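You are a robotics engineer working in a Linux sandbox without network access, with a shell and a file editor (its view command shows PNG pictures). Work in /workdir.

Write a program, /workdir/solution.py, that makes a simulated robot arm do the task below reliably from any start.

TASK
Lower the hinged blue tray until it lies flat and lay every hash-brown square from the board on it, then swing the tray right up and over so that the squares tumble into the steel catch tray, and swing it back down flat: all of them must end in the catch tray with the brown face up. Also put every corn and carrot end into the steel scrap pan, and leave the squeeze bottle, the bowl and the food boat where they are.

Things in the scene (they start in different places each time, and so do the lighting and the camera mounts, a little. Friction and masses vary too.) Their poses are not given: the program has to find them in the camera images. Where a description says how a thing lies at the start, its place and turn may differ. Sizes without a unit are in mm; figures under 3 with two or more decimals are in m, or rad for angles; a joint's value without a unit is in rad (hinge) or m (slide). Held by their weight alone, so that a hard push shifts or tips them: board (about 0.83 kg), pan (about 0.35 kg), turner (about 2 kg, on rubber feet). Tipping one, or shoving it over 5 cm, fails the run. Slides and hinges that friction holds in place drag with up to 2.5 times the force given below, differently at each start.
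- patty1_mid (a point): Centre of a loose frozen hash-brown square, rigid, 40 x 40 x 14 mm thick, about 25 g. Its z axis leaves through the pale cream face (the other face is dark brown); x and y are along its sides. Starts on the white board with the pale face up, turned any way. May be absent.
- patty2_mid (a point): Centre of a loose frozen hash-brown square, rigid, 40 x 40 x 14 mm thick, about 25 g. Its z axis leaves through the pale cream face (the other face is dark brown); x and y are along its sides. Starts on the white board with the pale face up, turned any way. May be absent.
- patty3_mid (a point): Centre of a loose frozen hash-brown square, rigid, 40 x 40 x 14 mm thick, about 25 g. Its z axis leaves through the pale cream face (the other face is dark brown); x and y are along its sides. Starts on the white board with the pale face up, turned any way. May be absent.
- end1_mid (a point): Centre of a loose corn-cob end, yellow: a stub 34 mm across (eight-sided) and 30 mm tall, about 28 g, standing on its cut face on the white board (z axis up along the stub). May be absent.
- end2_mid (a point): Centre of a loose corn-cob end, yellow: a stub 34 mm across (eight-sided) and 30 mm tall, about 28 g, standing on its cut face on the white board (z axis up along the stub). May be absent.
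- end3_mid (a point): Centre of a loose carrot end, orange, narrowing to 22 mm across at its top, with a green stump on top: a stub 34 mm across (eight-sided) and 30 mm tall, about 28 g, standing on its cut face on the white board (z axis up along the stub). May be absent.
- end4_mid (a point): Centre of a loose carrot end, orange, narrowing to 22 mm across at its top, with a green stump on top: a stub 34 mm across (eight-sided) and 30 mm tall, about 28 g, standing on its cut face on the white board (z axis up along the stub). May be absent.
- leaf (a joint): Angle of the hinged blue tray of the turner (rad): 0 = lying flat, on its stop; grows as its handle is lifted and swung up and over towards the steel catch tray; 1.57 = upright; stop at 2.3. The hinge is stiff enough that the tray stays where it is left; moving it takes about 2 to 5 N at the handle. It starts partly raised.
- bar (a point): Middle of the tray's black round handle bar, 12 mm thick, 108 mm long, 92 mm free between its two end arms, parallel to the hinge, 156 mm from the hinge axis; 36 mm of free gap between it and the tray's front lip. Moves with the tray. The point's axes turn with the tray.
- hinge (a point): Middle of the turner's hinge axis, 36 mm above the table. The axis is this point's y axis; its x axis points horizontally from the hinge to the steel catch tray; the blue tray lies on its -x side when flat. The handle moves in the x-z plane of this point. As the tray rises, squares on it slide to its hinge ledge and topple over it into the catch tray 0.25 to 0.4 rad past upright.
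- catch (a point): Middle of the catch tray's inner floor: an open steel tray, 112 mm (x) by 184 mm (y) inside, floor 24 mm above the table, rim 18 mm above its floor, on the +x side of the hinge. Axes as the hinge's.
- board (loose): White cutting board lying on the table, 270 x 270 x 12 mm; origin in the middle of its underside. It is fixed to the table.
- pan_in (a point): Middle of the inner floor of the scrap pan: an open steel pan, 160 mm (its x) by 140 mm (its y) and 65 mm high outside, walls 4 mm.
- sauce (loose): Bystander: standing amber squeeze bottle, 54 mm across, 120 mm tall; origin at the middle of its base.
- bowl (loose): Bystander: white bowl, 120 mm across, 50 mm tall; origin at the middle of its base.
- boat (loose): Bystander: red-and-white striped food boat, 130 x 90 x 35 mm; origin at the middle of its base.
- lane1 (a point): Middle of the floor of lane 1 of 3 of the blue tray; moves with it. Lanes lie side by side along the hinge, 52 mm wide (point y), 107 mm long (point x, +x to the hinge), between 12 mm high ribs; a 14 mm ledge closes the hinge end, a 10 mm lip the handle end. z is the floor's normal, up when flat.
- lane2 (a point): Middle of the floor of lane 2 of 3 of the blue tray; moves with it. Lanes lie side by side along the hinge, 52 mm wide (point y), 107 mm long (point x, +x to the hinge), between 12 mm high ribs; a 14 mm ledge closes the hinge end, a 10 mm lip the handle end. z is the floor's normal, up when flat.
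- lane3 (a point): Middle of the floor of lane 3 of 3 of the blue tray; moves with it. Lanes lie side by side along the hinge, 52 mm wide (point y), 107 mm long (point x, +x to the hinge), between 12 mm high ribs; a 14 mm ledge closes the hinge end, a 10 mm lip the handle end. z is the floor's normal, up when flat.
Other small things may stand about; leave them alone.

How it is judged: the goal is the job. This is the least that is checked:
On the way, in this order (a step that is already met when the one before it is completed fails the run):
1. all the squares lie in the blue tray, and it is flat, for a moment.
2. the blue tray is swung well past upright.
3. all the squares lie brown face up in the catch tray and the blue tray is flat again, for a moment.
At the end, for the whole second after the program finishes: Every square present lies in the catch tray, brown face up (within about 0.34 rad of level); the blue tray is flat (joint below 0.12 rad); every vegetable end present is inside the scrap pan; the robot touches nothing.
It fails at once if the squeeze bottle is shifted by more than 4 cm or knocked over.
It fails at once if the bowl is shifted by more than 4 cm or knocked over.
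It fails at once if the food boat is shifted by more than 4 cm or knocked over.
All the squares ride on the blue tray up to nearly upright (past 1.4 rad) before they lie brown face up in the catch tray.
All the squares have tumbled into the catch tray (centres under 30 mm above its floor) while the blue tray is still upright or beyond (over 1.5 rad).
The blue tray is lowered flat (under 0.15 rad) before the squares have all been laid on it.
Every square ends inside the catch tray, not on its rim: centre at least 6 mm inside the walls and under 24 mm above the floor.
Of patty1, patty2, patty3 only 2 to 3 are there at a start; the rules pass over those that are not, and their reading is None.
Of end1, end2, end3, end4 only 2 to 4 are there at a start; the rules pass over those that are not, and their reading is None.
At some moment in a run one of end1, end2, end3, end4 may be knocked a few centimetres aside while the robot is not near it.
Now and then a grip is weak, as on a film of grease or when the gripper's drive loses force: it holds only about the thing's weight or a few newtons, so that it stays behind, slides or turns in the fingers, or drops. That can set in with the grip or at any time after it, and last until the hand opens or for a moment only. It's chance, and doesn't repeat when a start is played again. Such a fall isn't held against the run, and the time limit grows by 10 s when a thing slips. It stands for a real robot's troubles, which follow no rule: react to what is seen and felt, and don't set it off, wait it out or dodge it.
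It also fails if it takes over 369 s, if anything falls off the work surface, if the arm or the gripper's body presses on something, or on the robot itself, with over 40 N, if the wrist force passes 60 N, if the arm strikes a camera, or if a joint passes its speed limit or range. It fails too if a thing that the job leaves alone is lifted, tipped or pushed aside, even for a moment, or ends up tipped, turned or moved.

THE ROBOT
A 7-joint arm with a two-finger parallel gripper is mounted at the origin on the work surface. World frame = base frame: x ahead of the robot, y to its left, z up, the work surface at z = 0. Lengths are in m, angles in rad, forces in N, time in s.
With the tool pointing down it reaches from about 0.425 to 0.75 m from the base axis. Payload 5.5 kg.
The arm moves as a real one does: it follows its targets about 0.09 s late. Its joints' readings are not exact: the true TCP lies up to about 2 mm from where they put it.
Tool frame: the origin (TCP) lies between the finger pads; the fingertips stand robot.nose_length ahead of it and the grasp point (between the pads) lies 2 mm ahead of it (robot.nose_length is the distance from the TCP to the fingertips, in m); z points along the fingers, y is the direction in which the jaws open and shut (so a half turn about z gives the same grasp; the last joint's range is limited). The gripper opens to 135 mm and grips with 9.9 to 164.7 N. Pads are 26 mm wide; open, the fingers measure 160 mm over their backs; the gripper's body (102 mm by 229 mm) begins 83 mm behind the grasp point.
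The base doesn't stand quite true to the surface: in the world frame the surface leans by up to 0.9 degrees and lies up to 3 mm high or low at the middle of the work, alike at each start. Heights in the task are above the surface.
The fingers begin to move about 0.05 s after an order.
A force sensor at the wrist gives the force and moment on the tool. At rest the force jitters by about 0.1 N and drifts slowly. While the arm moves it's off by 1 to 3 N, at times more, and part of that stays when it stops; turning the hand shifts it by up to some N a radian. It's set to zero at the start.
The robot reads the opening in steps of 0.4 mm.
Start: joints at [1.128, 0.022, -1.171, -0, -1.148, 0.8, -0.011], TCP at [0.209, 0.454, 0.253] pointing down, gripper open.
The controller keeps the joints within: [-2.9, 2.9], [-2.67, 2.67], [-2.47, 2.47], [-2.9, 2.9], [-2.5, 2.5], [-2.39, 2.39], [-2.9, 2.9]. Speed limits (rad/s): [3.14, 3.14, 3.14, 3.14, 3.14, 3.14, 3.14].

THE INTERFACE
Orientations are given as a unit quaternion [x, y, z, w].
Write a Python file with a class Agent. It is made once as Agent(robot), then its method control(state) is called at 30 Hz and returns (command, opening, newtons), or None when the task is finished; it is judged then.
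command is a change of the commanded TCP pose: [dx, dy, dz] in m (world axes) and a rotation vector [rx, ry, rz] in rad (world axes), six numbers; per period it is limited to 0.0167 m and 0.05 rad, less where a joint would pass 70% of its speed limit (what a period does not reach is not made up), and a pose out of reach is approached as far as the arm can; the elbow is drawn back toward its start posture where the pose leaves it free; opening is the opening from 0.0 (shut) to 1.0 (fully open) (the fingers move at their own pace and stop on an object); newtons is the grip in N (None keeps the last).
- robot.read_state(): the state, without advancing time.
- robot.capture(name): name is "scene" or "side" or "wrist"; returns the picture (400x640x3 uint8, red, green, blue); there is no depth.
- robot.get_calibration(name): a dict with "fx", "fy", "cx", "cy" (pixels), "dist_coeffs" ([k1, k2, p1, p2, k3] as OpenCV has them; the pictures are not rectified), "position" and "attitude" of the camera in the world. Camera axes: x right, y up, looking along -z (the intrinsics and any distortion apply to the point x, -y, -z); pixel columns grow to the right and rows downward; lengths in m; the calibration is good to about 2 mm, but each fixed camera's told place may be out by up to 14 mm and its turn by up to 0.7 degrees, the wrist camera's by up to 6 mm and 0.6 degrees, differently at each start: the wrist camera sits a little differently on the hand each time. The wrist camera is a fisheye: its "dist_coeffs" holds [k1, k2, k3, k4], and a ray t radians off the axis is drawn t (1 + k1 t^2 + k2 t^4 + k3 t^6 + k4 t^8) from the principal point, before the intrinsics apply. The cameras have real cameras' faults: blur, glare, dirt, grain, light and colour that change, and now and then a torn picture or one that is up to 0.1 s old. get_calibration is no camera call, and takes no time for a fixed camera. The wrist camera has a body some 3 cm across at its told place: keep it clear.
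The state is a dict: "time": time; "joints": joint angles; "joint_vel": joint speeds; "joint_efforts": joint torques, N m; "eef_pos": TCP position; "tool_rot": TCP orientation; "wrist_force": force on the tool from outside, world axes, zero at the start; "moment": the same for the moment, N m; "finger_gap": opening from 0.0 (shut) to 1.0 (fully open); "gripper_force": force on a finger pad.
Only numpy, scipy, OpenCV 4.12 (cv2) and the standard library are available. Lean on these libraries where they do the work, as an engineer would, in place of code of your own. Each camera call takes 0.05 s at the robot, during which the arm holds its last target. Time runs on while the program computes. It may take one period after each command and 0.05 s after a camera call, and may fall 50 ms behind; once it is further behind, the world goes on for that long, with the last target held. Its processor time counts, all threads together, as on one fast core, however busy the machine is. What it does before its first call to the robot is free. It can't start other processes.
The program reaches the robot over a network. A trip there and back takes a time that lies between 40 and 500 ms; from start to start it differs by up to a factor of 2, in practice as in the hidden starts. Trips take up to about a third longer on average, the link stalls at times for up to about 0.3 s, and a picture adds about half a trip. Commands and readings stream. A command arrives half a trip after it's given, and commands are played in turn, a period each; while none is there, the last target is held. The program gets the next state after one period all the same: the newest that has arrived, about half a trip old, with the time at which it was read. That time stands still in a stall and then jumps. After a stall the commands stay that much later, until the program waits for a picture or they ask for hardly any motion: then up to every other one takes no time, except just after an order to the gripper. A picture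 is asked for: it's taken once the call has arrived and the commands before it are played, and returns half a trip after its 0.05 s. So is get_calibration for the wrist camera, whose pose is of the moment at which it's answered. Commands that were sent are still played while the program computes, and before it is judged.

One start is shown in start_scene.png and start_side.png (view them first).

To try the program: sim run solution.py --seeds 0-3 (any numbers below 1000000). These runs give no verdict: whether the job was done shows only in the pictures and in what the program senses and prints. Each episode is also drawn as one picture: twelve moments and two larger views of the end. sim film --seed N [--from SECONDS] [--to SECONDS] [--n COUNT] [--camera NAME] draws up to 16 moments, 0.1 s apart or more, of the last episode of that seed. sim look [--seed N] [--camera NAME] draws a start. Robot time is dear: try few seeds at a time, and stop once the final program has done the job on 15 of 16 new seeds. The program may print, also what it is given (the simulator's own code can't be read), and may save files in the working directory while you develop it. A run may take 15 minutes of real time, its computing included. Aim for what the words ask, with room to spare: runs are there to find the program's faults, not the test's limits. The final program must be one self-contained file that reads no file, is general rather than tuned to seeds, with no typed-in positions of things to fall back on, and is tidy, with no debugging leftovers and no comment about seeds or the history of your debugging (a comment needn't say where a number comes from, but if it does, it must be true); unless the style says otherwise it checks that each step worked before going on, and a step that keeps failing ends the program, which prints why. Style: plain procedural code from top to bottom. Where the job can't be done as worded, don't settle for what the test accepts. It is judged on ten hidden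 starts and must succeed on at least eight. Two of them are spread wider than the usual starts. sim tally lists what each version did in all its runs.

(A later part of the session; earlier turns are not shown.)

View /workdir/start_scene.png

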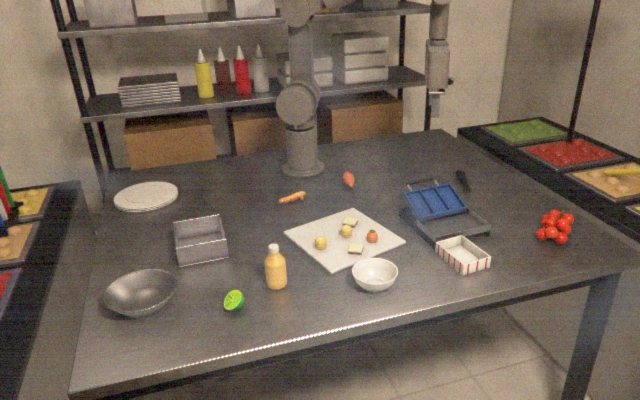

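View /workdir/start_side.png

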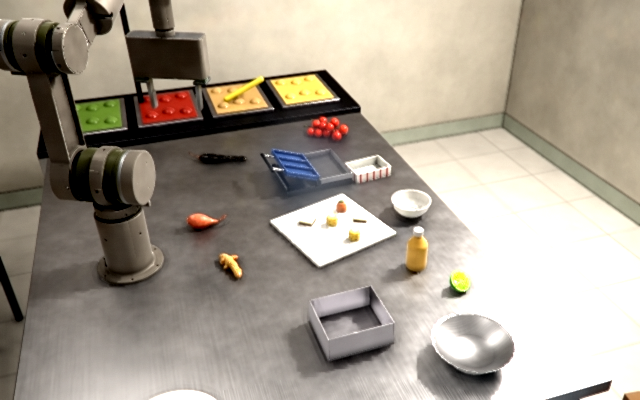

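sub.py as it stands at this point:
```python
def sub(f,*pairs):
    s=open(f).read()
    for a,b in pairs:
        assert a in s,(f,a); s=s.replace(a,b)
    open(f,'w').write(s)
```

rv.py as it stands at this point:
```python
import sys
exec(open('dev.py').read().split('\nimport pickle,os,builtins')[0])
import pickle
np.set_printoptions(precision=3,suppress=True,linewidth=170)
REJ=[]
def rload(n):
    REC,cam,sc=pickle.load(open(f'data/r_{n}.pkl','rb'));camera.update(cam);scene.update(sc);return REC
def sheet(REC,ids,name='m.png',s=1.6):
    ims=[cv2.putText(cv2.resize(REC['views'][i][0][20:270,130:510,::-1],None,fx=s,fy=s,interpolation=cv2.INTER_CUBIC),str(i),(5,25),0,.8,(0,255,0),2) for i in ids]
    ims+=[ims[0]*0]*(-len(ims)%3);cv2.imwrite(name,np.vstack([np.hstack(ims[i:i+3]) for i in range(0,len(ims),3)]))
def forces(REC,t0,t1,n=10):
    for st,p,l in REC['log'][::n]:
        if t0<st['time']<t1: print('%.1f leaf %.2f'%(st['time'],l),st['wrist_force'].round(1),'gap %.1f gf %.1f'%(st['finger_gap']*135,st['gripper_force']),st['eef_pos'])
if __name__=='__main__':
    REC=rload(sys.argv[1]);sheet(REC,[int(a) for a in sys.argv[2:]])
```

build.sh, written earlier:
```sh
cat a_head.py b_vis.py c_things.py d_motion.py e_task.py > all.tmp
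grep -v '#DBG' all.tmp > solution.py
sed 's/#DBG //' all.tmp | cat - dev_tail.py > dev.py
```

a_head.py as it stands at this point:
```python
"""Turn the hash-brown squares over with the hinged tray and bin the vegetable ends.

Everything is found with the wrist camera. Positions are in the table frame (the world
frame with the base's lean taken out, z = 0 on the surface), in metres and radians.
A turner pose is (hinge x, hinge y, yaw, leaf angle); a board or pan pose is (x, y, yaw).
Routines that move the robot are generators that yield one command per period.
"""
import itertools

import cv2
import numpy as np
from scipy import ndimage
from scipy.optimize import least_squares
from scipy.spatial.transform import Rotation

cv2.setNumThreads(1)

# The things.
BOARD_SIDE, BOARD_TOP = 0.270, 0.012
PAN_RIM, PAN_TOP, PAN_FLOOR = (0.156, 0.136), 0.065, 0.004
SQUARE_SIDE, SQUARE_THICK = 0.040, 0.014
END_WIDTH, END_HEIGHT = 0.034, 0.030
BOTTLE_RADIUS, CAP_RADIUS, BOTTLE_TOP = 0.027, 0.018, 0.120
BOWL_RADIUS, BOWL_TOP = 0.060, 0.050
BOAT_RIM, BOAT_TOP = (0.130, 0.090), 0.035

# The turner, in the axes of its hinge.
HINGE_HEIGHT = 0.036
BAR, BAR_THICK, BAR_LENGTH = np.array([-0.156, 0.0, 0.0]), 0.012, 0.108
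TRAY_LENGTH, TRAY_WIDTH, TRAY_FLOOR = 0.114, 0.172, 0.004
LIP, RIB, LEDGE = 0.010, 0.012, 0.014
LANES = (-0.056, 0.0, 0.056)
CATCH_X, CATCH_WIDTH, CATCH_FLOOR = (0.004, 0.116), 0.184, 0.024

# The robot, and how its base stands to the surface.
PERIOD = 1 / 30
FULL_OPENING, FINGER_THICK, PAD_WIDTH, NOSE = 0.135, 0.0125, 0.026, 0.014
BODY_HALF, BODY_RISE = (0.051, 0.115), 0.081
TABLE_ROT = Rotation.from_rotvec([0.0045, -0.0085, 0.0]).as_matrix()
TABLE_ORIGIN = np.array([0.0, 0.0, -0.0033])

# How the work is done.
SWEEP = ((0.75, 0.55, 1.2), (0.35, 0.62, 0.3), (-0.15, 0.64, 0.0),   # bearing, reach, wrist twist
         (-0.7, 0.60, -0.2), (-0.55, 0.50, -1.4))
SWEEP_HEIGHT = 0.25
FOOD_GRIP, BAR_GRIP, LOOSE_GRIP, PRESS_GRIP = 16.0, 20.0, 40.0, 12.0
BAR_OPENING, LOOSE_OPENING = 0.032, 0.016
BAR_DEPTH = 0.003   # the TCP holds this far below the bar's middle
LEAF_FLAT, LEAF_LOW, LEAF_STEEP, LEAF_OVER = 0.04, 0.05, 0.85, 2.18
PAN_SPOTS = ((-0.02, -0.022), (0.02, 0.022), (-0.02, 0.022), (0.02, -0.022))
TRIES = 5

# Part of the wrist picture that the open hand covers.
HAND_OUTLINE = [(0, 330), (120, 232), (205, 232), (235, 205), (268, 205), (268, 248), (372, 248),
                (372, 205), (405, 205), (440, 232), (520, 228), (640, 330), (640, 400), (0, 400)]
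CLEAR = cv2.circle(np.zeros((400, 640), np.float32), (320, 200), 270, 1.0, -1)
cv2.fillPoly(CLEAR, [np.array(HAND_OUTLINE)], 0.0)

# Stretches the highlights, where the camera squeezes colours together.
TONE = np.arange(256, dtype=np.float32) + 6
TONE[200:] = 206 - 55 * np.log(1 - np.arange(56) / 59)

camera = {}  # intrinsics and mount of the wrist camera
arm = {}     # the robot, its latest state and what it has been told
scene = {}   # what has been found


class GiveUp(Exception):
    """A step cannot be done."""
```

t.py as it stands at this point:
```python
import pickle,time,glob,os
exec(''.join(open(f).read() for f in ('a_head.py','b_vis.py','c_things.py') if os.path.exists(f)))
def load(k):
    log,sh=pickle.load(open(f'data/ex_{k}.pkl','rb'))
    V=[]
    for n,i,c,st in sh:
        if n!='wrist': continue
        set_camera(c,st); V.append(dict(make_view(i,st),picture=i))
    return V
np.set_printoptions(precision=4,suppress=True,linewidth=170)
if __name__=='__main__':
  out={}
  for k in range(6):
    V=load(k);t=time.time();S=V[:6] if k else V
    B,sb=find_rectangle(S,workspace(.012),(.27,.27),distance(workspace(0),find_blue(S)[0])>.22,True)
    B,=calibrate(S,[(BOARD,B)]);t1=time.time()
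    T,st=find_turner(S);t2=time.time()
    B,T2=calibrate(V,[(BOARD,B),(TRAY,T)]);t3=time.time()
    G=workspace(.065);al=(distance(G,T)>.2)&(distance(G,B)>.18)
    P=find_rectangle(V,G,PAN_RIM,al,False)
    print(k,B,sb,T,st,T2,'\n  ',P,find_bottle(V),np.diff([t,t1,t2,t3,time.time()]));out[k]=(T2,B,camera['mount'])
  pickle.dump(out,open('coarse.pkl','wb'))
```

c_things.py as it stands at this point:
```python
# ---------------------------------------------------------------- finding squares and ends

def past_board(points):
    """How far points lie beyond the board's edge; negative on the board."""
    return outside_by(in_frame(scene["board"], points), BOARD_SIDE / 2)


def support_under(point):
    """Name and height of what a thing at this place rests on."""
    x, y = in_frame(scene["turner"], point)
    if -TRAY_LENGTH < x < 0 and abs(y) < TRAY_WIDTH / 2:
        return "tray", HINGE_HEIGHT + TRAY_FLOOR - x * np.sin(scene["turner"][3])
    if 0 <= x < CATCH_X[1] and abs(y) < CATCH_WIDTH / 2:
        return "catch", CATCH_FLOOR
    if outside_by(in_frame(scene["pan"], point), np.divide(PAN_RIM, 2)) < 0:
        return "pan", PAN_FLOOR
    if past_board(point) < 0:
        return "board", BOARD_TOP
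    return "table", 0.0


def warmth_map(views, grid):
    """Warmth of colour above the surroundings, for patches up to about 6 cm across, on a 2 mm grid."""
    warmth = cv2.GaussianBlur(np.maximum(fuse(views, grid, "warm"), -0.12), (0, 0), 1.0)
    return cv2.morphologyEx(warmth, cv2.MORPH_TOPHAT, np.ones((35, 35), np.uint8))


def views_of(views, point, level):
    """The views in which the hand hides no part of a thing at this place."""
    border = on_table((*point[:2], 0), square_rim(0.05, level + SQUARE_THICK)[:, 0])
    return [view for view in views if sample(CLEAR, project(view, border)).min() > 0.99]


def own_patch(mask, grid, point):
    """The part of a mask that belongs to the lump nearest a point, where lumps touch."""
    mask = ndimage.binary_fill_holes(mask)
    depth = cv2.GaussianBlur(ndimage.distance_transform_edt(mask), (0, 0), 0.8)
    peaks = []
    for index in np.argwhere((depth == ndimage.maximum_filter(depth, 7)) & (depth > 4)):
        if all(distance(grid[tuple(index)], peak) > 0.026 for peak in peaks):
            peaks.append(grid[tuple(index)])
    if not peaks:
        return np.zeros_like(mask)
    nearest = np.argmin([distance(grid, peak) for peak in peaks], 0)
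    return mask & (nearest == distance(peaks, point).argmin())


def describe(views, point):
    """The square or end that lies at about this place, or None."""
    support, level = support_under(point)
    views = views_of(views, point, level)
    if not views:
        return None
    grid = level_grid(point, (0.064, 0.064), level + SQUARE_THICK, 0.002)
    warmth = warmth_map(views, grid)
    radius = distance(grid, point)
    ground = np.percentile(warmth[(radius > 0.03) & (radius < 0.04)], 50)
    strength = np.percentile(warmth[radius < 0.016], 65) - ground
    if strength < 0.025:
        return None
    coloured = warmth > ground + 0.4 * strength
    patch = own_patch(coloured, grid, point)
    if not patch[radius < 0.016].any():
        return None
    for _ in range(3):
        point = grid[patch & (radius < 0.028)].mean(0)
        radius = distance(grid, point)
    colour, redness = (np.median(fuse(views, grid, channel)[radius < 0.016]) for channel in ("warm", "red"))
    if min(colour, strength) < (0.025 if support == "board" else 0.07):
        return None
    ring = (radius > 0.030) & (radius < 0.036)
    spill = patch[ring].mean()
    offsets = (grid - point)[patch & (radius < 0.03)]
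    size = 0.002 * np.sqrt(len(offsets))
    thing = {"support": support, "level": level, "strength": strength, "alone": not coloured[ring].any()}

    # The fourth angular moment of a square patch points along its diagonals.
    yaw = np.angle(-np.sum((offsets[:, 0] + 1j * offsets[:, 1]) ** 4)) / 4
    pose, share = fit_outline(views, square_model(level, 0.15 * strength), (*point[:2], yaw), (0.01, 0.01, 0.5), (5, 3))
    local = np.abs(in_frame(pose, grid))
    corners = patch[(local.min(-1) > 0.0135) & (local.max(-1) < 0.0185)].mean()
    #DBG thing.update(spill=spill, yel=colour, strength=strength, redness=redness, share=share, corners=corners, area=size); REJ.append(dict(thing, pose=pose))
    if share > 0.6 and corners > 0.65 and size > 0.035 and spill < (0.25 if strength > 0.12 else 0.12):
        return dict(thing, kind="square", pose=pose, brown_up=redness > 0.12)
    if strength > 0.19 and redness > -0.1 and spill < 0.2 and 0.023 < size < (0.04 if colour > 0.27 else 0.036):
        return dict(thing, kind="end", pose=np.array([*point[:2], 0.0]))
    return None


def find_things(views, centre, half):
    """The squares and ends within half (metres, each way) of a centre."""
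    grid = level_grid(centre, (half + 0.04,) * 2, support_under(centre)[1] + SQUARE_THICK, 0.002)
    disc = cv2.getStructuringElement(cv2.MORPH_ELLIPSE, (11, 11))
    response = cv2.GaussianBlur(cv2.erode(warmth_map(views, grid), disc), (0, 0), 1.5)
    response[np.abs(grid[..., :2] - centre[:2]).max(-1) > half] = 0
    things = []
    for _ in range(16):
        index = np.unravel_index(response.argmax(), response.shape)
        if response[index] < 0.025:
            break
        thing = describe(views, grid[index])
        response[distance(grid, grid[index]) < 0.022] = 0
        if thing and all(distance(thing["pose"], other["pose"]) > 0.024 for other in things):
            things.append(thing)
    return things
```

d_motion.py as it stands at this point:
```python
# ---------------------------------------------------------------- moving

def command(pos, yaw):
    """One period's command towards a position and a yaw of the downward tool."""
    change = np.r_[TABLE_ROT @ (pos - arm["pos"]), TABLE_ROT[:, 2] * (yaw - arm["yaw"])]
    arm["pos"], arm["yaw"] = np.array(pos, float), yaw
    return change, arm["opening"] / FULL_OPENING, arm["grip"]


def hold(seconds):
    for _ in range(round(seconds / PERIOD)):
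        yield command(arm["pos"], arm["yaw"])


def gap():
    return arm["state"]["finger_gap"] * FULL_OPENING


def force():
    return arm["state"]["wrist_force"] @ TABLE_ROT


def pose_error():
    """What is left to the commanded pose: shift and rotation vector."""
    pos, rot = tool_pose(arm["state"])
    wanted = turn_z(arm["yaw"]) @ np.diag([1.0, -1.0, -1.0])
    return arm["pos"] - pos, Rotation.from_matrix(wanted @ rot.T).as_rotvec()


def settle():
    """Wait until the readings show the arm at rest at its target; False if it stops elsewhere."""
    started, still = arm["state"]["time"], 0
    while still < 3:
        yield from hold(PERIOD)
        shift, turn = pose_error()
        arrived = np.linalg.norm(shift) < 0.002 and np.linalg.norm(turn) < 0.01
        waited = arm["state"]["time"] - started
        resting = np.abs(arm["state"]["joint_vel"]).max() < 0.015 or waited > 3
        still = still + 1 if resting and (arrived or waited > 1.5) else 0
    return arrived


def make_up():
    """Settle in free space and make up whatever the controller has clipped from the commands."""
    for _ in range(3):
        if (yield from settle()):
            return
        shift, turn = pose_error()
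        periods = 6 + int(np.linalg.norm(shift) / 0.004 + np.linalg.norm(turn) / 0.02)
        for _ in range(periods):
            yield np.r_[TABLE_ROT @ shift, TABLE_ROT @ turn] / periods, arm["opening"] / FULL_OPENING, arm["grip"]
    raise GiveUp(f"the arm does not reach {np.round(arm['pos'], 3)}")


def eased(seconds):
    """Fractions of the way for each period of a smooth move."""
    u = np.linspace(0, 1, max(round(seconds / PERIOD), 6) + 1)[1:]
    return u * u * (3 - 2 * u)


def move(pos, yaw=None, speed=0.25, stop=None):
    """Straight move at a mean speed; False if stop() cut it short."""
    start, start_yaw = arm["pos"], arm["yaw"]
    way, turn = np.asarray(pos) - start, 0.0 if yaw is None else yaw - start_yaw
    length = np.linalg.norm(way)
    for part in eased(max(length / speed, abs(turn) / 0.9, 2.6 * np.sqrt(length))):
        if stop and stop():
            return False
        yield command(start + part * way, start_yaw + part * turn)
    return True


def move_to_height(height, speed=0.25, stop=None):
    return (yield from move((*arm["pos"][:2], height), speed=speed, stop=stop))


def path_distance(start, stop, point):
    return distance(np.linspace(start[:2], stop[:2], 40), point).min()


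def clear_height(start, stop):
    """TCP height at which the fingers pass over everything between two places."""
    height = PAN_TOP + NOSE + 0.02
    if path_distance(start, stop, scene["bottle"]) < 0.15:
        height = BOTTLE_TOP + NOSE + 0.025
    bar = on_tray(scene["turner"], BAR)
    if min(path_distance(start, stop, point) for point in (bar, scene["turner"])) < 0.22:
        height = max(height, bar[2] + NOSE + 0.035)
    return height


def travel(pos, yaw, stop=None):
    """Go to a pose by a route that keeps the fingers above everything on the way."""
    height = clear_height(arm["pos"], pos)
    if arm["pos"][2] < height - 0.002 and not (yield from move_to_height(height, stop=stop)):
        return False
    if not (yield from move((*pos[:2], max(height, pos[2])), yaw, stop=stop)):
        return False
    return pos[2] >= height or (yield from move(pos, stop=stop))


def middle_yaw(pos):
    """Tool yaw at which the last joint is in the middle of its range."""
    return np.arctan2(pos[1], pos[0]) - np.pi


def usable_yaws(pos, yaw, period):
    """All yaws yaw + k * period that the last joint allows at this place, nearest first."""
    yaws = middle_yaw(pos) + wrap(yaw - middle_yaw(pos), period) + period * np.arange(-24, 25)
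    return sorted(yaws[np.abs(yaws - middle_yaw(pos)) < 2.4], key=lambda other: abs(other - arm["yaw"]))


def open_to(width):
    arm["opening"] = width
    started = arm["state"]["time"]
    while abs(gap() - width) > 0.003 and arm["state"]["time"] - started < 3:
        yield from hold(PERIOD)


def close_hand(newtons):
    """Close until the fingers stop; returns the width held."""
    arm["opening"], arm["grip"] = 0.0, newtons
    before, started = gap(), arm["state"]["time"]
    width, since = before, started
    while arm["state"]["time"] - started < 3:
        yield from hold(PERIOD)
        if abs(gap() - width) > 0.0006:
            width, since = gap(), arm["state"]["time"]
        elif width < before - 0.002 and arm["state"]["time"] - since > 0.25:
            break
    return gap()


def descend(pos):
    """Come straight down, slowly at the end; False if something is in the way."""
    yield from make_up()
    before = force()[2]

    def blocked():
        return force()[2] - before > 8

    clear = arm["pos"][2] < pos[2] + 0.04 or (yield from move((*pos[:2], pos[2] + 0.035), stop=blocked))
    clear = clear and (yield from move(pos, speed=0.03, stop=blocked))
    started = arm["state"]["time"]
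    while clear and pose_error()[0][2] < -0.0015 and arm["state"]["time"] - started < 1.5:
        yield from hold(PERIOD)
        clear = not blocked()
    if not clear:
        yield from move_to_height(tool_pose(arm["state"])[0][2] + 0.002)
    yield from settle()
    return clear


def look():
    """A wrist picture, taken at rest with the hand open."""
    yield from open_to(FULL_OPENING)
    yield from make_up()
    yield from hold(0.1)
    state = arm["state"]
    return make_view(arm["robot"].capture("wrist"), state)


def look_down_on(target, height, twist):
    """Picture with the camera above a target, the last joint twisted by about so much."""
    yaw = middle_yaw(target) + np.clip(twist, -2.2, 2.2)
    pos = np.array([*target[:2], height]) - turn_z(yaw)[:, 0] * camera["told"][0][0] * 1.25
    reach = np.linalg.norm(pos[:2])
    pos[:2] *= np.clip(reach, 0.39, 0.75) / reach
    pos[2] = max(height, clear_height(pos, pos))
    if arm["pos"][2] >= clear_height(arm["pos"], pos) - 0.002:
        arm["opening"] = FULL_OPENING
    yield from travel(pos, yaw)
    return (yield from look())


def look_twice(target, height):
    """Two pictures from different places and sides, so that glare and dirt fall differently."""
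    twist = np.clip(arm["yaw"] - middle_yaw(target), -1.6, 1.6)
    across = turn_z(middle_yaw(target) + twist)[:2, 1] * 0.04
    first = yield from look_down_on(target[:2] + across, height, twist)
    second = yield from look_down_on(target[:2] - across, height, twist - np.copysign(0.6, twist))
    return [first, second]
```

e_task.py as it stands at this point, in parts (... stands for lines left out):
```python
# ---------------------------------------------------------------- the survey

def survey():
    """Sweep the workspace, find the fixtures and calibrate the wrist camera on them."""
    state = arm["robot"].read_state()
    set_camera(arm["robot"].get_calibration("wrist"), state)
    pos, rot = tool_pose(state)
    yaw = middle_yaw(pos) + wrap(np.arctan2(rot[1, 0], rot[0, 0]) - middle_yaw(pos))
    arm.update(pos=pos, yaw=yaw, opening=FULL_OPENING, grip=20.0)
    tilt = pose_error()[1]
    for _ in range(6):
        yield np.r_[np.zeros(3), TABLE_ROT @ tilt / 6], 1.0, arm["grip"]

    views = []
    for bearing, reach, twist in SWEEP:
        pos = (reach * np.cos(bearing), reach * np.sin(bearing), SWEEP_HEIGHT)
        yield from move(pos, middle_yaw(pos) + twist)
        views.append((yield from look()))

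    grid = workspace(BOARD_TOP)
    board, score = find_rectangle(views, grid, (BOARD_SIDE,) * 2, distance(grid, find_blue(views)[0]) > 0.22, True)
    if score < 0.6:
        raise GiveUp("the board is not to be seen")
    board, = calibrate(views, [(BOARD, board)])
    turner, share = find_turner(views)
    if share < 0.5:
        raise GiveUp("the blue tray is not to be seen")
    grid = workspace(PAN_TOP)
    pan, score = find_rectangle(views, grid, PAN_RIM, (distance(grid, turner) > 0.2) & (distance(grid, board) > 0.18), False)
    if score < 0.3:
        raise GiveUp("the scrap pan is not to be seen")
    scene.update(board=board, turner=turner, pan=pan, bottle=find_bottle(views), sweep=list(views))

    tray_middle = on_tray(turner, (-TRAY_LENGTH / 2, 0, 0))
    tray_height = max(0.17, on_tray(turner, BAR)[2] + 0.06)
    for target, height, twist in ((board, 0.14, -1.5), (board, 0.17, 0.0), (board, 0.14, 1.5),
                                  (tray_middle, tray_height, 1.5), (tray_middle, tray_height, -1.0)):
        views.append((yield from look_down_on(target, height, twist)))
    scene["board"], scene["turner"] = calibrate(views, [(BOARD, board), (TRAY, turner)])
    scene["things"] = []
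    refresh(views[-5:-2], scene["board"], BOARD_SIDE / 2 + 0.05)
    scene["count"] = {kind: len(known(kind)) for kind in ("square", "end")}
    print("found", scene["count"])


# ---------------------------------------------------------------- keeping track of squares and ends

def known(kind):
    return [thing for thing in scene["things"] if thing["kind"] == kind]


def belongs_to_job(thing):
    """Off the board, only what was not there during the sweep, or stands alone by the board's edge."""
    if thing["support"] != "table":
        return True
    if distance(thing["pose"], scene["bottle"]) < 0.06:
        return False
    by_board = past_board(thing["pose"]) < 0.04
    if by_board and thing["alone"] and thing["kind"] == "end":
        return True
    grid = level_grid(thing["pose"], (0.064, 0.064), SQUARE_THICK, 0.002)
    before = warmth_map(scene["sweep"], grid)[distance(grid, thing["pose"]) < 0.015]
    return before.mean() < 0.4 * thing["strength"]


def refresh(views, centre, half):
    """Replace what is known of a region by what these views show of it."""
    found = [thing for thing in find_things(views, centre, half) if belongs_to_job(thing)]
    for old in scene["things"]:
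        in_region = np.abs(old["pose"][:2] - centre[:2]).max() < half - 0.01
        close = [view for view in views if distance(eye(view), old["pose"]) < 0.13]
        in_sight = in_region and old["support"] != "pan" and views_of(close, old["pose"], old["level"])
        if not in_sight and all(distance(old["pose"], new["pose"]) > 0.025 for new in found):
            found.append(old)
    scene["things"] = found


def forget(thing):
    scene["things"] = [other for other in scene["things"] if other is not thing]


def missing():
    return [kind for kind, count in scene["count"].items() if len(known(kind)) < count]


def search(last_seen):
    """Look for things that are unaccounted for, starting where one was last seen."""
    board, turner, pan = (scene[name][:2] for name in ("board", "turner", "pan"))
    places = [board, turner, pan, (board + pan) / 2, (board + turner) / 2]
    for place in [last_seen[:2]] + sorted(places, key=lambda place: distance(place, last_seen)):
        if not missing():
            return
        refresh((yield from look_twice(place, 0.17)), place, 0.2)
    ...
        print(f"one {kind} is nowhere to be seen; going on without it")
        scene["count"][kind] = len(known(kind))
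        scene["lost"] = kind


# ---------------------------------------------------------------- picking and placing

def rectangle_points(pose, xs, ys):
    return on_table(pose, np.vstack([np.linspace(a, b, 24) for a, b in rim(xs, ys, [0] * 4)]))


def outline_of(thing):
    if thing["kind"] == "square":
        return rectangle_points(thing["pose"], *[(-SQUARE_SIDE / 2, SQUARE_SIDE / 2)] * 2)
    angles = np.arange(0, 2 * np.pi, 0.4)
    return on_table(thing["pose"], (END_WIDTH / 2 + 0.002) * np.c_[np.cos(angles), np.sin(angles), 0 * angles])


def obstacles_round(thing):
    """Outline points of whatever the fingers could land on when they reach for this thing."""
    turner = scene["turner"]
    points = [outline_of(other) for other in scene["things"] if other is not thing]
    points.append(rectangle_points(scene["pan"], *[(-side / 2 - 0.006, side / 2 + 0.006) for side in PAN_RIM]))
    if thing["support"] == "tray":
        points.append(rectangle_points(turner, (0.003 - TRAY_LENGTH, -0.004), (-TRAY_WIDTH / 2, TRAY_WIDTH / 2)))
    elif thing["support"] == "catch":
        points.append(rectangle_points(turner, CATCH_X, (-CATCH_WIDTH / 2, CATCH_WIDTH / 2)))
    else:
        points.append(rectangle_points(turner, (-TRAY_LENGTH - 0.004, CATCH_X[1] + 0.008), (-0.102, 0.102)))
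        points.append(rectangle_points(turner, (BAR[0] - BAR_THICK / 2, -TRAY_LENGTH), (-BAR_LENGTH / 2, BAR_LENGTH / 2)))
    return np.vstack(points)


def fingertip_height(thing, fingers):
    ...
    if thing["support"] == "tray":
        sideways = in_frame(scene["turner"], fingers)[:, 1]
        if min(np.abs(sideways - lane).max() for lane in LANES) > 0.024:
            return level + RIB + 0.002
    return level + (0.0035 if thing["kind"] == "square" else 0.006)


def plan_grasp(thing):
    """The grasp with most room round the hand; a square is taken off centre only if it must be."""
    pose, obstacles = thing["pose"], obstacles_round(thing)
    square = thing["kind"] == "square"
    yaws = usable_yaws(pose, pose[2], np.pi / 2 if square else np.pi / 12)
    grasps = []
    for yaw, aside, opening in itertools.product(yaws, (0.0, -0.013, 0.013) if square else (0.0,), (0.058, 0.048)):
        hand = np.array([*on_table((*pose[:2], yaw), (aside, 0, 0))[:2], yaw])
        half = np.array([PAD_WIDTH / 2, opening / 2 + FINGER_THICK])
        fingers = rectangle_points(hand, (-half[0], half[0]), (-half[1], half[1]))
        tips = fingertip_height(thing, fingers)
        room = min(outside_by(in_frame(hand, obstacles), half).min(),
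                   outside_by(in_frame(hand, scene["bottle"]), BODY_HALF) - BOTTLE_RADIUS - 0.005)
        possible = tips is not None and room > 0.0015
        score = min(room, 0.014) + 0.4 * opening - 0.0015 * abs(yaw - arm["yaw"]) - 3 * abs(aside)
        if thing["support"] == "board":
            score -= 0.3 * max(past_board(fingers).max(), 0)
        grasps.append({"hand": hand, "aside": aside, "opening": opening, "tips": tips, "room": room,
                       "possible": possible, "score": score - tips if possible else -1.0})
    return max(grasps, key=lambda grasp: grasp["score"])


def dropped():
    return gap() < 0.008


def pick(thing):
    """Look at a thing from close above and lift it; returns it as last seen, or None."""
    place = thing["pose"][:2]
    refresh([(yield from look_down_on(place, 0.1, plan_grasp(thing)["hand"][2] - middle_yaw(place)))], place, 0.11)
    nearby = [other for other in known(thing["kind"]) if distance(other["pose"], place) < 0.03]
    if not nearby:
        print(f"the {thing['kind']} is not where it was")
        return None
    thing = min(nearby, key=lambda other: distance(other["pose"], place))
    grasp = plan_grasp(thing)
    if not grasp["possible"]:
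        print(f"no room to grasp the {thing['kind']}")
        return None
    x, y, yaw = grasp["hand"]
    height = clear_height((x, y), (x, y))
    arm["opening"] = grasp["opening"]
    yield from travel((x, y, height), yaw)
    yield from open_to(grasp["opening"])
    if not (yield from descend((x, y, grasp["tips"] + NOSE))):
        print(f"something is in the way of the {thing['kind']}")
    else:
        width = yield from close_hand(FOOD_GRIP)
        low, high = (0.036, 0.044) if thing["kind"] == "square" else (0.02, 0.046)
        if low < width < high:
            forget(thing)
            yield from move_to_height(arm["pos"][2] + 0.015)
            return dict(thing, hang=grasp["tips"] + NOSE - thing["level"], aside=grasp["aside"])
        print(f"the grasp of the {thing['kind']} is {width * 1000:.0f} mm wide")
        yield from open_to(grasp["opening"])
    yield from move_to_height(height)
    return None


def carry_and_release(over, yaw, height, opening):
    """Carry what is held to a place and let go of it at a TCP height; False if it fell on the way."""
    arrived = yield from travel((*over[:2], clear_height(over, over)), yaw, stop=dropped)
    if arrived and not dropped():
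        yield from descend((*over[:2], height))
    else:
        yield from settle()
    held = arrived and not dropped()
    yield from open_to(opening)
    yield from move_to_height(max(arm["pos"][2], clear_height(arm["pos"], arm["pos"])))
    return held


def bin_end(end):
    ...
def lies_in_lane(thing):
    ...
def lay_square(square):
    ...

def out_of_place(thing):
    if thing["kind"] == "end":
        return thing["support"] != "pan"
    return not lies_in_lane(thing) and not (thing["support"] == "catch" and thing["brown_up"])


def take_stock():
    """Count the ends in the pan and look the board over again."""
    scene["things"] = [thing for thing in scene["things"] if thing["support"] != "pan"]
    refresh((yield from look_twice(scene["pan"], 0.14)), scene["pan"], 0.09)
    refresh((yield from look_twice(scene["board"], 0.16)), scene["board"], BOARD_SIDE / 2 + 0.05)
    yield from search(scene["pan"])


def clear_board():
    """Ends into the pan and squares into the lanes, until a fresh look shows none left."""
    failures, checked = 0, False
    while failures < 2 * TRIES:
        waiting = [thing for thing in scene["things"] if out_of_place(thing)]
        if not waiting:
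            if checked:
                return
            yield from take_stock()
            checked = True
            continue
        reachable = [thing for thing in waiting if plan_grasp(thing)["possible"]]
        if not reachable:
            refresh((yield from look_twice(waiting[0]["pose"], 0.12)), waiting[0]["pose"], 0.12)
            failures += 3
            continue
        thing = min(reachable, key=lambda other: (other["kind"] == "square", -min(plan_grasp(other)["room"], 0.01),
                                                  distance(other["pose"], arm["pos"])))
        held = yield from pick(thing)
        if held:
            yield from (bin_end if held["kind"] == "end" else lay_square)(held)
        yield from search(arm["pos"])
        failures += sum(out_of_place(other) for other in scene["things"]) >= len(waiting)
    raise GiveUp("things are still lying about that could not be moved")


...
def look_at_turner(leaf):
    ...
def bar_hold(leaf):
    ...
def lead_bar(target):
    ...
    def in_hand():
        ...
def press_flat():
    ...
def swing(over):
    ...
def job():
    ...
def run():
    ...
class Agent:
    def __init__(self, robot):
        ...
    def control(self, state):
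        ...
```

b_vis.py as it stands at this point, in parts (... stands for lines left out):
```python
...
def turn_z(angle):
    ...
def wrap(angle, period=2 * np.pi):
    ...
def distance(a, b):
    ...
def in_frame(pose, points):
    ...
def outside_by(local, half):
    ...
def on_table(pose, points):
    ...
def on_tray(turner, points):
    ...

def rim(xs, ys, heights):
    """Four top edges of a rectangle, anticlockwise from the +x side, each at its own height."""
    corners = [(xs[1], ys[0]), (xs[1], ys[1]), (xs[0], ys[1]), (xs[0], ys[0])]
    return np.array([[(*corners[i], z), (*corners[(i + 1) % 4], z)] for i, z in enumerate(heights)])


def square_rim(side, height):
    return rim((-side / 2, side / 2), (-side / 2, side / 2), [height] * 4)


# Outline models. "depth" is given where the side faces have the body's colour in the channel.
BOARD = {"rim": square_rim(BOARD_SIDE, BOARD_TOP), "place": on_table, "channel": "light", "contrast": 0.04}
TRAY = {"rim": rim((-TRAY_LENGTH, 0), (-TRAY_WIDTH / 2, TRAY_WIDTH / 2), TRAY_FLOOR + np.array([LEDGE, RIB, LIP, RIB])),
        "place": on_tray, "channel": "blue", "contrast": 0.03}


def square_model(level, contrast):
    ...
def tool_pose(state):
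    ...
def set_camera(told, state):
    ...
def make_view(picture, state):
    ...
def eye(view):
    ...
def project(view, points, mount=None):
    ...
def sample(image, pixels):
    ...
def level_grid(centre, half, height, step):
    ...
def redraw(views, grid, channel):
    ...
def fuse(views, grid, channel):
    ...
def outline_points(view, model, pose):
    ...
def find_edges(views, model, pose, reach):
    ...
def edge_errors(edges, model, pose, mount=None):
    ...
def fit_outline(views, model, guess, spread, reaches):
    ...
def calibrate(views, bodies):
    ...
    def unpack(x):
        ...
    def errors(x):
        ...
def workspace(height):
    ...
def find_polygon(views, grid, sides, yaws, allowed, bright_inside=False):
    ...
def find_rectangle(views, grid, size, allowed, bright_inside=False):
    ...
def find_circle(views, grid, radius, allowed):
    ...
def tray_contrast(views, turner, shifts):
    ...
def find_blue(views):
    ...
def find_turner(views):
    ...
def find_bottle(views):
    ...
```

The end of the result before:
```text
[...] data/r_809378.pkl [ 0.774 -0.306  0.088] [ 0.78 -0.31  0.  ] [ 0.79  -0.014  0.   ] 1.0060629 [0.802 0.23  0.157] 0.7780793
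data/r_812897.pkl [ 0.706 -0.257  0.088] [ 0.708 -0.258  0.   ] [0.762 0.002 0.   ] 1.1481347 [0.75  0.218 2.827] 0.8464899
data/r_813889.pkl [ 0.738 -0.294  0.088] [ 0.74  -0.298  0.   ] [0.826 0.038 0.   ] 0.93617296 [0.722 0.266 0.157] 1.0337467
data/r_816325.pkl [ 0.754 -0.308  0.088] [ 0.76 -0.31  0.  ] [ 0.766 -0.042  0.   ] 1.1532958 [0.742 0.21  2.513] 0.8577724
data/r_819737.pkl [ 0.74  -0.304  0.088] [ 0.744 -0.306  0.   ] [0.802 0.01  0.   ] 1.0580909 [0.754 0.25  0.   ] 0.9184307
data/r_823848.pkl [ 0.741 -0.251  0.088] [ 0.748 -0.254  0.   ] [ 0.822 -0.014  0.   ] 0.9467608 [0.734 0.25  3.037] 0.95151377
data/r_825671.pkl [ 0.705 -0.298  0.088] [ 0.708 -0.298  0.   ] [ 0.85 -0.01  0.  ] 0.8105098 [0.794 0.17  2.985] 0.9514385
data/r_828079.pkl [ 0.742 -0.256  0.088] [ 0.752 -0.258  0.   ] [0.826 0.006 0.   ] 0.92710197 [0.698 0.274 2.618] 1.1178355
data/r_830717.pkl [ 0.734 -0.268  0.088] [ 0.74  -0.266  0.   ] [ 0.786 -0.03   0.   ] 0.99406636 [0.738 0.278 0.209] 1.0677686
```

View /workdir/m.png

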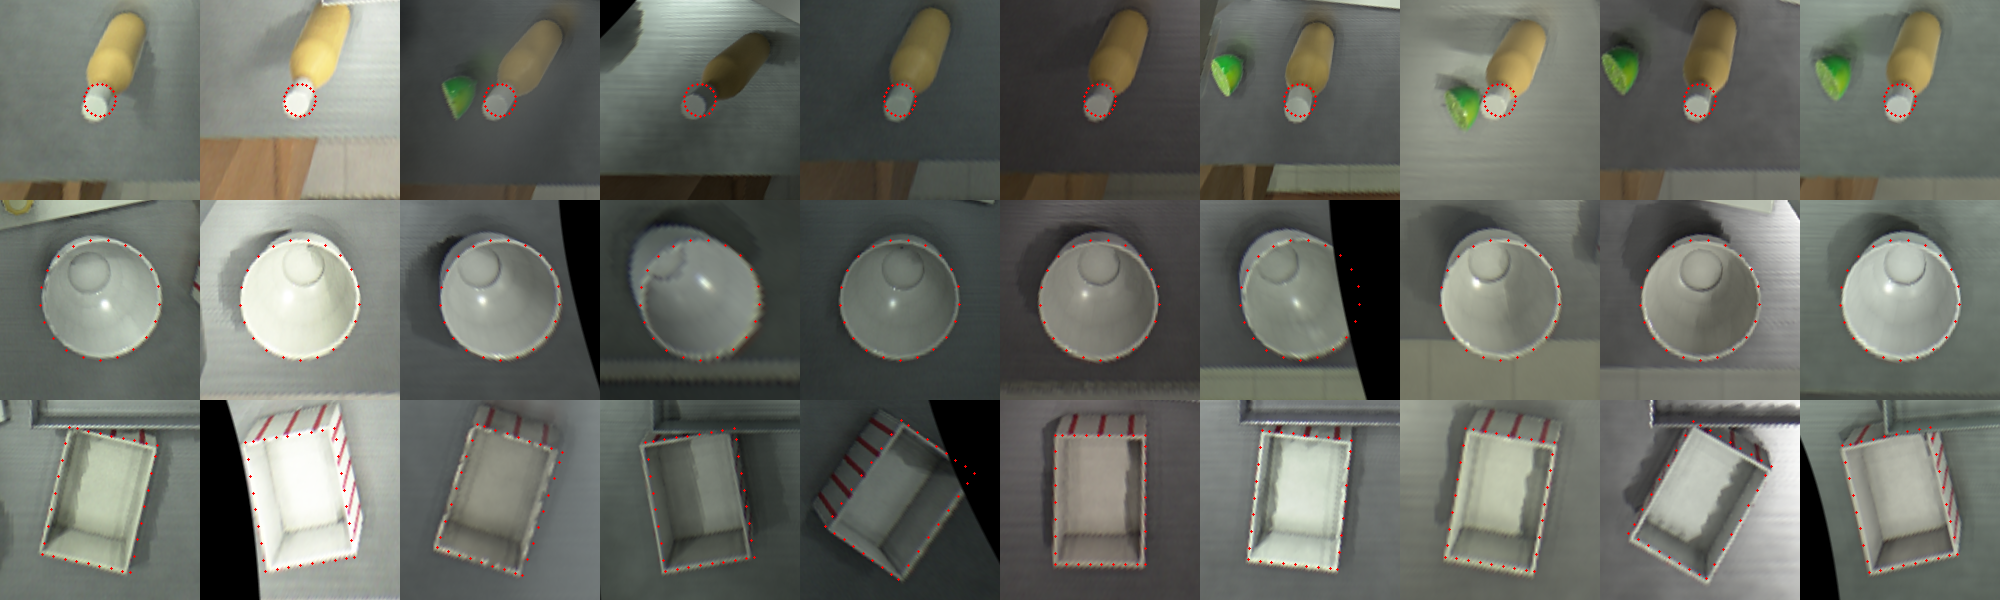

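```bash
cd /workdir; python3 - <<'E'
from sub import sub
sub('a_head.py',('''SWEEP = ((0.75, 0.55, 1.2), (0.35, 0.62, 0.3), (-0.15, 0.64, 0.0),   # bearing, reach, wrist twist
         (-0.7, 0.60, -0.2), (-0.55, 0.50, -1.4))''','''SWEEP = ((0.7, 0.55, -1.0), (0.3, 0.62, 0.0), (-0.2, 0.66, 0.0),   # bearing, reach, wrist twist
         (-0.8, 0.66, 0.0), (-0.5, 0.52, 1.2))'''),("TRIES = 5","LEAN = 0.3   # of the hand, where its body must keep clear of the bottle\nTRIES = 5"))
sub('b_vis.py',('''def wrap(''','''def hand_rotation(yaw, lean):
    """The tool pointing down, its body leaning towards its own +x side."""
    return Rotation.from_euler("ZYX", (yaw, lean, np.pi))


def wrap('''))
sub('c_things.py',("range(16)","range(24)"),('"alone": not coloured[ring].any()','"alone": not coloured[(radius > 0.028) & (radius < 0.04)].any()'),
('''    ring = (radius > 0.030) & (radius < 0.036)
    spill = patch[ring].mean()''','''    spill = patch[(radius > 0.030) & (radius < 0.036)].mean()'''))
sub('d_motion.py',('''def command(pos, yaw):
    """One period's command towards a position and a yaw of the downward tool."""
    change = np.r_[TABLE_ROT @ (pos - arm["pos"]), TABLE_ROT[:, 2] * (yaw - arm["yaw"])]
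    arm["pos"], arm["yaw"] = np.array(pos, float), yaw
    return change, arm["opening"] / FULL_OPENING, arm["grip"]
''','''def step(shift, turn):
    """One period's command for a shift and a rotation vector in the table frame."""
    return np.r_[TABLE_ROT @ shift, TABLE_ROT @ turn], arm["opening"] / FULL_OPENING, arm["grip"]


def command(pos, yaw, lean=0.0):
    """One period's command to a new target pose."""
    shift = pos - arm["pos"]
    turn = (hand_rotation(yaw, lean) * hand_rotation(arm["yaw"], arm["lean"]).inv()).as_rotvec()
    arm.update(pos=np.array(pos, float), yaw=yaw, lean=lean)
    return step(shift, turn)
'''),('yield command(arm["pos"], arm["yaw"])','yield step(np.zeros(3), np.zeros(3))'),
('''    wanted = turn_z(arm["yaw"]) @ np.diag([1.0, -1.0, -1.0])
    return arm["pos"] - pos, Rotation.from_matrix(wanted @ rot.T).as_rotvec()''','''    return arm["pos"] - pos, (hand_rotation(arm["yaw"], arm["lean"]) * Rotation.from_matrix(rot.T)).as_rotvec()'''),
('''yield np.r_[TABLE_ROT @ shift, TABLE_ROT @ turn] / periods, arm["opening"] / FULL_OPENING, arm["grip"]''','yield step(shift / periods, turn / periods)'),
('''def move(pos, yaw=None, speed=0.25, stop=None):
    """Straight move at a mean speed; False if stop() cut it short."""
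    start, start_yaw = arm["pos"], arm["yaw"]
    way, turn = np.asarray(pos) - start, 0.0 if yaw is None else yaw - start_yaw
    length = np.linalg.norm(way)
    for part in eased(max(length / speed, abs(turn) / 0.9, 2.6 * np.sqrt(length))):
        if stop and stop():
            return False
        yield command(start + part * way, start_yaw + part * turn)
''','''def move(pos, angles=None, speed=0.25, stop=None):
    """Straight move at a mean speed, turning to (yaw, lean) if given; False if stop() cut it short."""
    start, start_angles = arm["pos"], np.array([arm["yaw"], arm["lean"]])
    way, turn = pos - start, np.zeros(2) if angles is None else angles - start_angles
    length = np.linalg.norm(way)
    wrist_turn = turn[0] - (middle_yaw(pos) - middle_yaw(start))
    for part in eased(max(length / speed, 2.6 * np.sqrt(length), np.linalg.norm(turn * (1, 3)) / 0.9, abs(wrist_turn) / 1.2)):
        if stop and stop():
            return False
        yield command(start + part * way, *(start_angles + part * turn))
'''),('def travel(pos, yaw, stop=None)','def travel(pos, yaw, lean=0.0, stop=None)'),('pos[2])), yaw, stop=stop)','pos[2])), (yaw, lean), stop=stop)'))
s=open('e_task.py').read()
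j=s.index('# ---------------------------------------------------------------- keeping track')
s='''# ---------------------------------------------------------------- the survey

def sweep():
    """Pictures of the whole workspace from above."""
    state = arm["robot"].read_state()
    set_camera(arm["robot"].get_calibration("wrist"), state)
    pos, rot = tool_pose(state)
    yaw = middle_yaw(pos) + wrap(np.arctan2(rot[1, 0], rot[0, 0]) - middle_yaw(pos))
    arm.update(pos=pos, yaw=yaw, lean=0.0, opening=FULL_OPENING, grip=FOOD_GRIP)
    tilt = pose_error()[1]
    for _ in range(6):
        yield step(np.zeros(3), tilt / 6)
    views = []
    for bearing, reach, twist in SWEEP:
        pos = (reach * np.cos(bearing), reach * np.sin(bearing), SWEEP_HEIGHT)
        yield from move(pos, (middle_yaw(pos) + twist, 0.0))
        views.append((yield from look()))
    return views


def beside_fixtures(grid, margin):
    return (distance(grid, scene["turner"]) > 0.1 + margin) & (past_board(grid) > 0.7 * margin)


def locate_pan(views):
    """Find the pan's rim, then look from right above it until that gives the same place again."""
    grid = workspace(PAN_TOP)
    allowed = beside_fixtures(grid, 0.07)
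    pan, _ = find_rectangle(views, grid, PAN_RIM, allowed)
    for _ in range(3):
        views += yield from look_twice(pan, 0.18)
        guess = pan
        pan, score = find_rectangle(views, grid, PAN_RIM, allowed)
        if distance(pan, guess) < 0.015 and score > 0.4:
            return pan
    raise GiveUp("the scrap pan is not to be seen")


def bystander_points(views):
    """Outline points of the bottle, the bowl, the boat and any coloured things off the board."""
    grid = workspace(BOWL_TOP)
    allowed = beside_fixtures(grid, 0.045) & (distance(grid, scene["pan"]) > 0.11)
    bowl, _ = find_circle(views, grid, BOWL_RADIUS - 0.002, allowed)
    boat, _ = find_rectangle(views, workspace(BOAT_TOP), np.subtract(BOAT_RIM, 0.003), allowed & (distance(grid, bowl) > 0.1))
    return np.vstack([circle_points(scene["bottle"], BOTTLE_RADIUS + 0.006), circle_points(bowl, BOWL_RADIUS + 0.005),
                      rectangle_points(boat, *[(-side / 2 - 0.006, side / 2 + 0.006) for side in BOAT_RIM])])


def survey():
    """Find the fixtures, calibrate the wrist camera on them and count the squares and ends."""
    views = yield from sweep()
    scene["sweep"] = list(views)
    grid = workspace(BOARD_TOP)
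    board, score = find_rectangle(views, grid, (BOARD_SIDE,) * 2, distance(grid, find_blue(views)[0]) > 0.22, True)
    if score < 0.6:
        raise GiveUp("the board is not to be seen")
    board, = calibrate(views, [(BOARD, board)])
    turner, share = find_turner(views)
    if share < 0.5:
        raise GiveUp("the blue tray is not to be seen")
    scene.update(board=board, turner=turner, bottle=find_bottle(views))
    scene["pan"] = yield from locate_pan(views)

    board_views = []
    for height, twist in ((0.14, 1.5), (0.17, 0.0), (0.14, -1.5)):
        board_views.append((yield from look_down_on(board, height, twist)))
    views += board_views
    for twist in (-1.5, 1.0):
        height = max(0.17, on_tray(turner, BAR)[2] + 0.06)
        views.append((yield from look_down_on(on_tray(turner, (-TRAY_LENGTH / 2, 0, 0)), height, twist)))
    scene["board"], scene["turner"] = calibrate(views, [(BOARD, board), (TRAY, turner)])
    scene["bottle"] = find_bottle(views)
    scene["bystanders"] = bystander_points(views)

    # An end may move between pictures and show twice, so the counts come from single pictures.
    scene["count"] = {"square": 0, "end": 0}
    for view in board_views:
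        scene["things"] = []
        refresh([view], scene["board"], BOARD_REGION)
        scene["count"] = {kind: max(count, len(known(kind))) for kind, count in scene["count"].items()}
    refresh(board_views, scene["board"], BOARD_REGION)
    print("found", scene["count"])
    if not known("square"):
        raise GiveUp("there is no square on the board")


'''+s[j:]
i=s.index('def belongs_to_job');j=s.index('def refresh')
s=s[:i]+'''def belongs_to_job(thing):
    """On the bare table, only an end alone near the board, or what was not there at first."""
    if thing["support"] != "table":
        return True
    if distance(thing["pose"], scene["bottle"]) < BOTTLE_RADIUS + 0.01 or distance(thing["pose"], (0, 0)) < NEAREST:
        return False
    if thing["kind"] == "end" and thing["alone"] and past_board(thing["pose"]) < 0.1:
        return True
    earliest = views_of(scene["sweep"], thing["pose"], 0.0)[:2]
    if not earliest:
        return False
    grid = level_grid(thing["pose"], (0.064, 0.064), SQUARE_THICK, 0.002)
    return warmth_map(earliest, grid)[distance(grid, thing["pose"]) < 0.012].mean() < 0.35 * thing["strength"]


'''+s[j:]
i=s.index('def rectangle_points');j=s.index('def outline_of')
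s=s[:i]+s[j:]
i=s.index('def plan_grasp');j=s.index('def dropped')
s=s[:i]+'''def plan_grasp(thing):
    """The grasp with most room round the hand; off centre or leaning only if it must be."""
    pose, obstacles = thing["pose"], obstacles_round(thing)
    obstacles = obstacles[distance(obstacles, pose) < 0.08]
    square = thing["kind"] == "square"
    yaws = usable_yaws(pose, pose[2], np.pi / 2 if square else np.pi / 12)
    asides = np.array([0, -1, 1]) * (0.013 if square else 0.008)
    leans = (0.0, -LEAN, LEAN) if distance(pose, scene["bottle"]) < 0.12 else (0.0,)
    grasps = []
    for yaw, aside, opening in itertools.product(yaws, asides, (0.058, 0.048)):
        hand = np.array([*on_table((*pose[:2], yaw), (aside, 0, 0))[:2], yaw])
        half = np.array([PAD_WIDTH / 2, opening / 2 + FINGER_THICK])
        fingers = on_table(hand, FOOTPRINT * (*half, 0))
        tips = fingertip_height(thing, fingers)
        if tips is None:
            continue
        finger_room = outside_by(in_frame(hand, obstacles), half).min(initial=1.0)
        penalty = tips + 0.0015 * abs(yaw - arm["yaw"]) + (3 if square else 0.8) * abs(aside) - 0.4 * opening
        if thing["support"] == "board":
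            penalty += 0.3 * max(past_board(fingers).max(), 0)
        for lean in leans:
            body = in_frame(hand, scene["bottle"]) - (BODY_RISE * np.sin(lean), 0)
            room = min(finger_room, outside_by(body, BODY_HALF) - CAP_RADIUS - 0.006)
            if room > 0.0015:
                grasps.append({"hand": hand, "lean": lean, "aside": aside, "opening": opening, "room": room,
                               "tips": tips + PAD_WIDTH / 2 * np.sin(abs(lean)) * 0.8,
                               "score": min(room, 0.014) - penalty - 0.025 * abs(lean)})
    return max(grasps, key=lambda grasp: grasp["score"], default=None)


'''+s[j:]
open('e_task.py','w').write(s)
sub('e_task.py',('''    angles = np.arange(0, 2 * np.pi, 0.4)
    return on_table(thing["pose"], (END_WIDTH / 2 + 0.002) * np.c_[np.cos(angles), np.sin(angles), 0 * angles])
''','''    return circle_points(thing["pose"], END_WIDTH / 2 + 0.002)
'''),('if other is not thing]\n    points.append(rectangle_points(scene["pan"]','if other is not thing] + [scene["bystanders"]]\n    points.append(rectangle_points(scene["pan"]'),
('def pick(thing):','def pick(thing, yaw):'),('plan_grasp(thing)["hand"][2] - middle','yaw - middle'),
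('if not grasp["possible"]:','if not grasp:'),('travel((x, y, height), yaw)','travel((x, y, height), yaw, grasp["lean"])'),
('clear_height(over, over)), yaw, stop=dropped','clear_height(over, over)), yaw, arm["lean"], dropped'),
('''        reachable = [thing for thing in waiting if plan_grasp(thing)["possible"]]
''','''        reachable = [(thing, grasp) for thing in waiting if (grasp := plan_grasp(thing))]
'''),('''        thing = min(reachable, key=lambda other: (other["kind"] == "square", -min(plan_grasp(other)["room"], 0.01),
                                                  distance(other["pose"], arm["pos"])))
        held = yield from pick(thing)''','''        thing, grasp = min(reachable, key=urgency)
        held = yield from pick(thing, grasp["hand"][2])'''),
('def take_stock','''def urgency(choice):
    """Ends before squares, roomy grasps before tight ones, near before far."""
    thing, grasp = choice
    return thing["kind"] == "square", -min(grasp["room"], 0.01), distance(thing["pose"], arm["pos"])


def take_stock'''),('scene["board"], BOARD_SIDE / 2 + 0.05)','scene["board"], BOARD_REGION)'),
('''"""Outline points of the bottle, the bowl, the boat and any coloured things off the board."""''','''"""Outline points of the bottle, the bowl and the boat."""'''))
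sub('b_vis.py',('''def square_rim''','''def rectangle_points(pose, xs, ys):
    return on_table(pose, np.vstack([np.linspace(a, b, 24) for a, b in rim(xs, ys, [0] * 4)]))


def circle_points(centre, radius):
    angles = np.arange(0, 2 * np.pi, 0.006 / radius)
    return (centre[0], centre[1], 0) + radius * np.c_[np.cos(angles), np.sin(angles), 0 * angles]


def square_rim'''),('''# Outline models.''','''FOOTPRINT = rectangle_points((0, 0, 0), (-1, 1), (-1, 1))

# Outline models.'''))
sub('a_head.py',("TRIES = 5","BOARD_REGION = 0.25   # searched each way from the board's middle\nNEAREST = 0.32   # nothing closer to the base than this is reached for\nTRIES = 5"))
E
sh build.sh; sed -i 's/V\[:5\]/V[:5]/' rep.py; python3 - <<'E'
import os;os.chdir('/workdir')
from rv import *
import time
R=rload(812897);V=[make_view(*v) for v in R['views'][:10]];scene['bottle']=find_bottle(V);scene['bystanders']=bystander_points(V);arm['yaw']=-3
t=time.time();print([plan_grasp(t) for t in scene['things'] if t['support']=='table'],time.time()-t)
E
sim run dev.py --seeds 10,12,14,15 | grep -v lead
```

```text
[{'hand': array([ 0.693, -0.184, -4.189]), 'lean': 0.3, 'aside': np.float64(0.0), 'opening': 0.058, 'room': np.float64(0.01909835874759018), 'tips': np.float64(0.00907341014927793), 'score': np.float64(0.02191681469282042)}] 0.011530399322509766
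seed 10: ran (180.1 s, 1.88 s of it while the program computed)
  peaks (forces smoothed over 0.04 s; joint_speed as a share of its limit): {'wrist_N': 25.02, 'joint_speed': 0.44}
  printed:
    32.2 found {'square': 3, 'end': 3}
    45.4    press -3.3 [ 1.5 -8.8 16.2]
    50.6    turner [ 0.4527  0.3047 -0.0411  0.05  ] -> [ 0.4531  0.3037 -0.0348  0.0149]
    50.6 the tray stands at 0.01 rad
    172.9    press -0.2 [-0.1 -5.1 15.8]
    178.2    turner [ 0.4531  0.3037 -0.0348  0.05  ] -> [ 0.4534  0.3026 -0.0273  0.0165]
    178.2 the tray stands at 0.02 rad
    178.2 done
    178.2 final [array([42., 57.]), array([ 42., -55.]), array([42., -0.])]
    178.2 data/r_812897.pkl
seed 12: ran (168.07 s, 1.47 s of it while the program computed)
  peaks (forces smoothed over 0.04 s; joint_speed as a share of its limit): {'wrist_N': 26.64, 'joint_speed': 0.53}
  printed:
    30.3 found {'square': 3, 'end': 2}
    42.1    press -4.9 [-6.7  3.6 15.1]
    47.2    turner [0.5341 0.3137 0.0081 0.05  ] -> [0.535  0.3129 0.0139 0.0038]
    47.2 the tray stands at 0.00 rad
    160.9    press 0.5 [-2.8 -6.  15.6]
    166.2    turner [0.535  0.3129 0.0139 0.05  ] -> [ 0.5352  0.312   0.0189 -0.0002]
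    166.2 the tray stands at -0.00 rad
    166.2 done
    166.2 final [array([ 43., -53.]), array([43., 57.]), array([43.,  2.])]
    166.2 data/r_813889.pkl
seed 14: ran (193.97 s, 1.25 s of it while the program computed)
  peaks (forces smoothed over 0.04 s; joint_speed as a share of its limit): {'wrist_N': 24.24, 'joint_speed': 0.44}
  printed:
    30.8 found {'square': 2, 'end': 4}
    44.8    press -6.3 [-9.7  3.5 15.2]
    50.5    turner [ 0.6068  0.2703 -0.106   0.05  ] -> [ 0.6082  0.2687 -0.0955 -0.0096]
    50.5 the tray stands at -0.01 rad
    84.0 an end fell from the hand
    185.6    press 0.7 [-3.7 -4.9 15.8]
    192.0    turner [ 0.6082  0.2687 -0.0955  0.05  ] -> [ 0.6086  0.268  -0.0902 -0.0196]
    192.0 the tray stands at -0.02 rad
    192.0 done
    192.0 final [array([43., 57.]), array([ 42., -54.])]
    192.0 data/r_826016.pkl
seed 15: ran (169.96 s, 1.51 s of it while the program computed)
  peaks (forces smoothed over 0.04 s; joint_speed as a share of its limit): {'wrist_N': 25.12, 'joint_speed': 0.53}
  printed:
    33.7 found {'square': 2, 'end': 3}
    47.1    press -4.1 [-5.3 -5.3 16.2]
    52.8    turner [0.5124 0.263  0.0817 0.05  ] -> [ 0.5129  0.2622  0.0811 -0.0088]
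    52.8 the tray stands at -0.01 rad
    55.3 the end is not where it was
    162.0    press -0.3 [-3.7 -5.  15. ]
    167.8    turner [0.5129 0.2622 0.0811 0.05  ] -> [ 0.5132  0.2623  0.0845 -0.0134]
    167.8 the tray stands at -0.01 rad
    167.8 done
    167.8 final [array([45., 56.]), array([ 44., -55.])]
    167.8 data/r_808916.pkl
seed 10 drawn, picture: /workdir/pics/film_24_10.png
seed 12 drawn, picture: /workdir/pics/film_24_12.png
seed 14 drawn, picture: /workdir/pics/film_24_14.png
seed 15 drawn, picture: /workdir/pics/film_24_15.png
4 run
```

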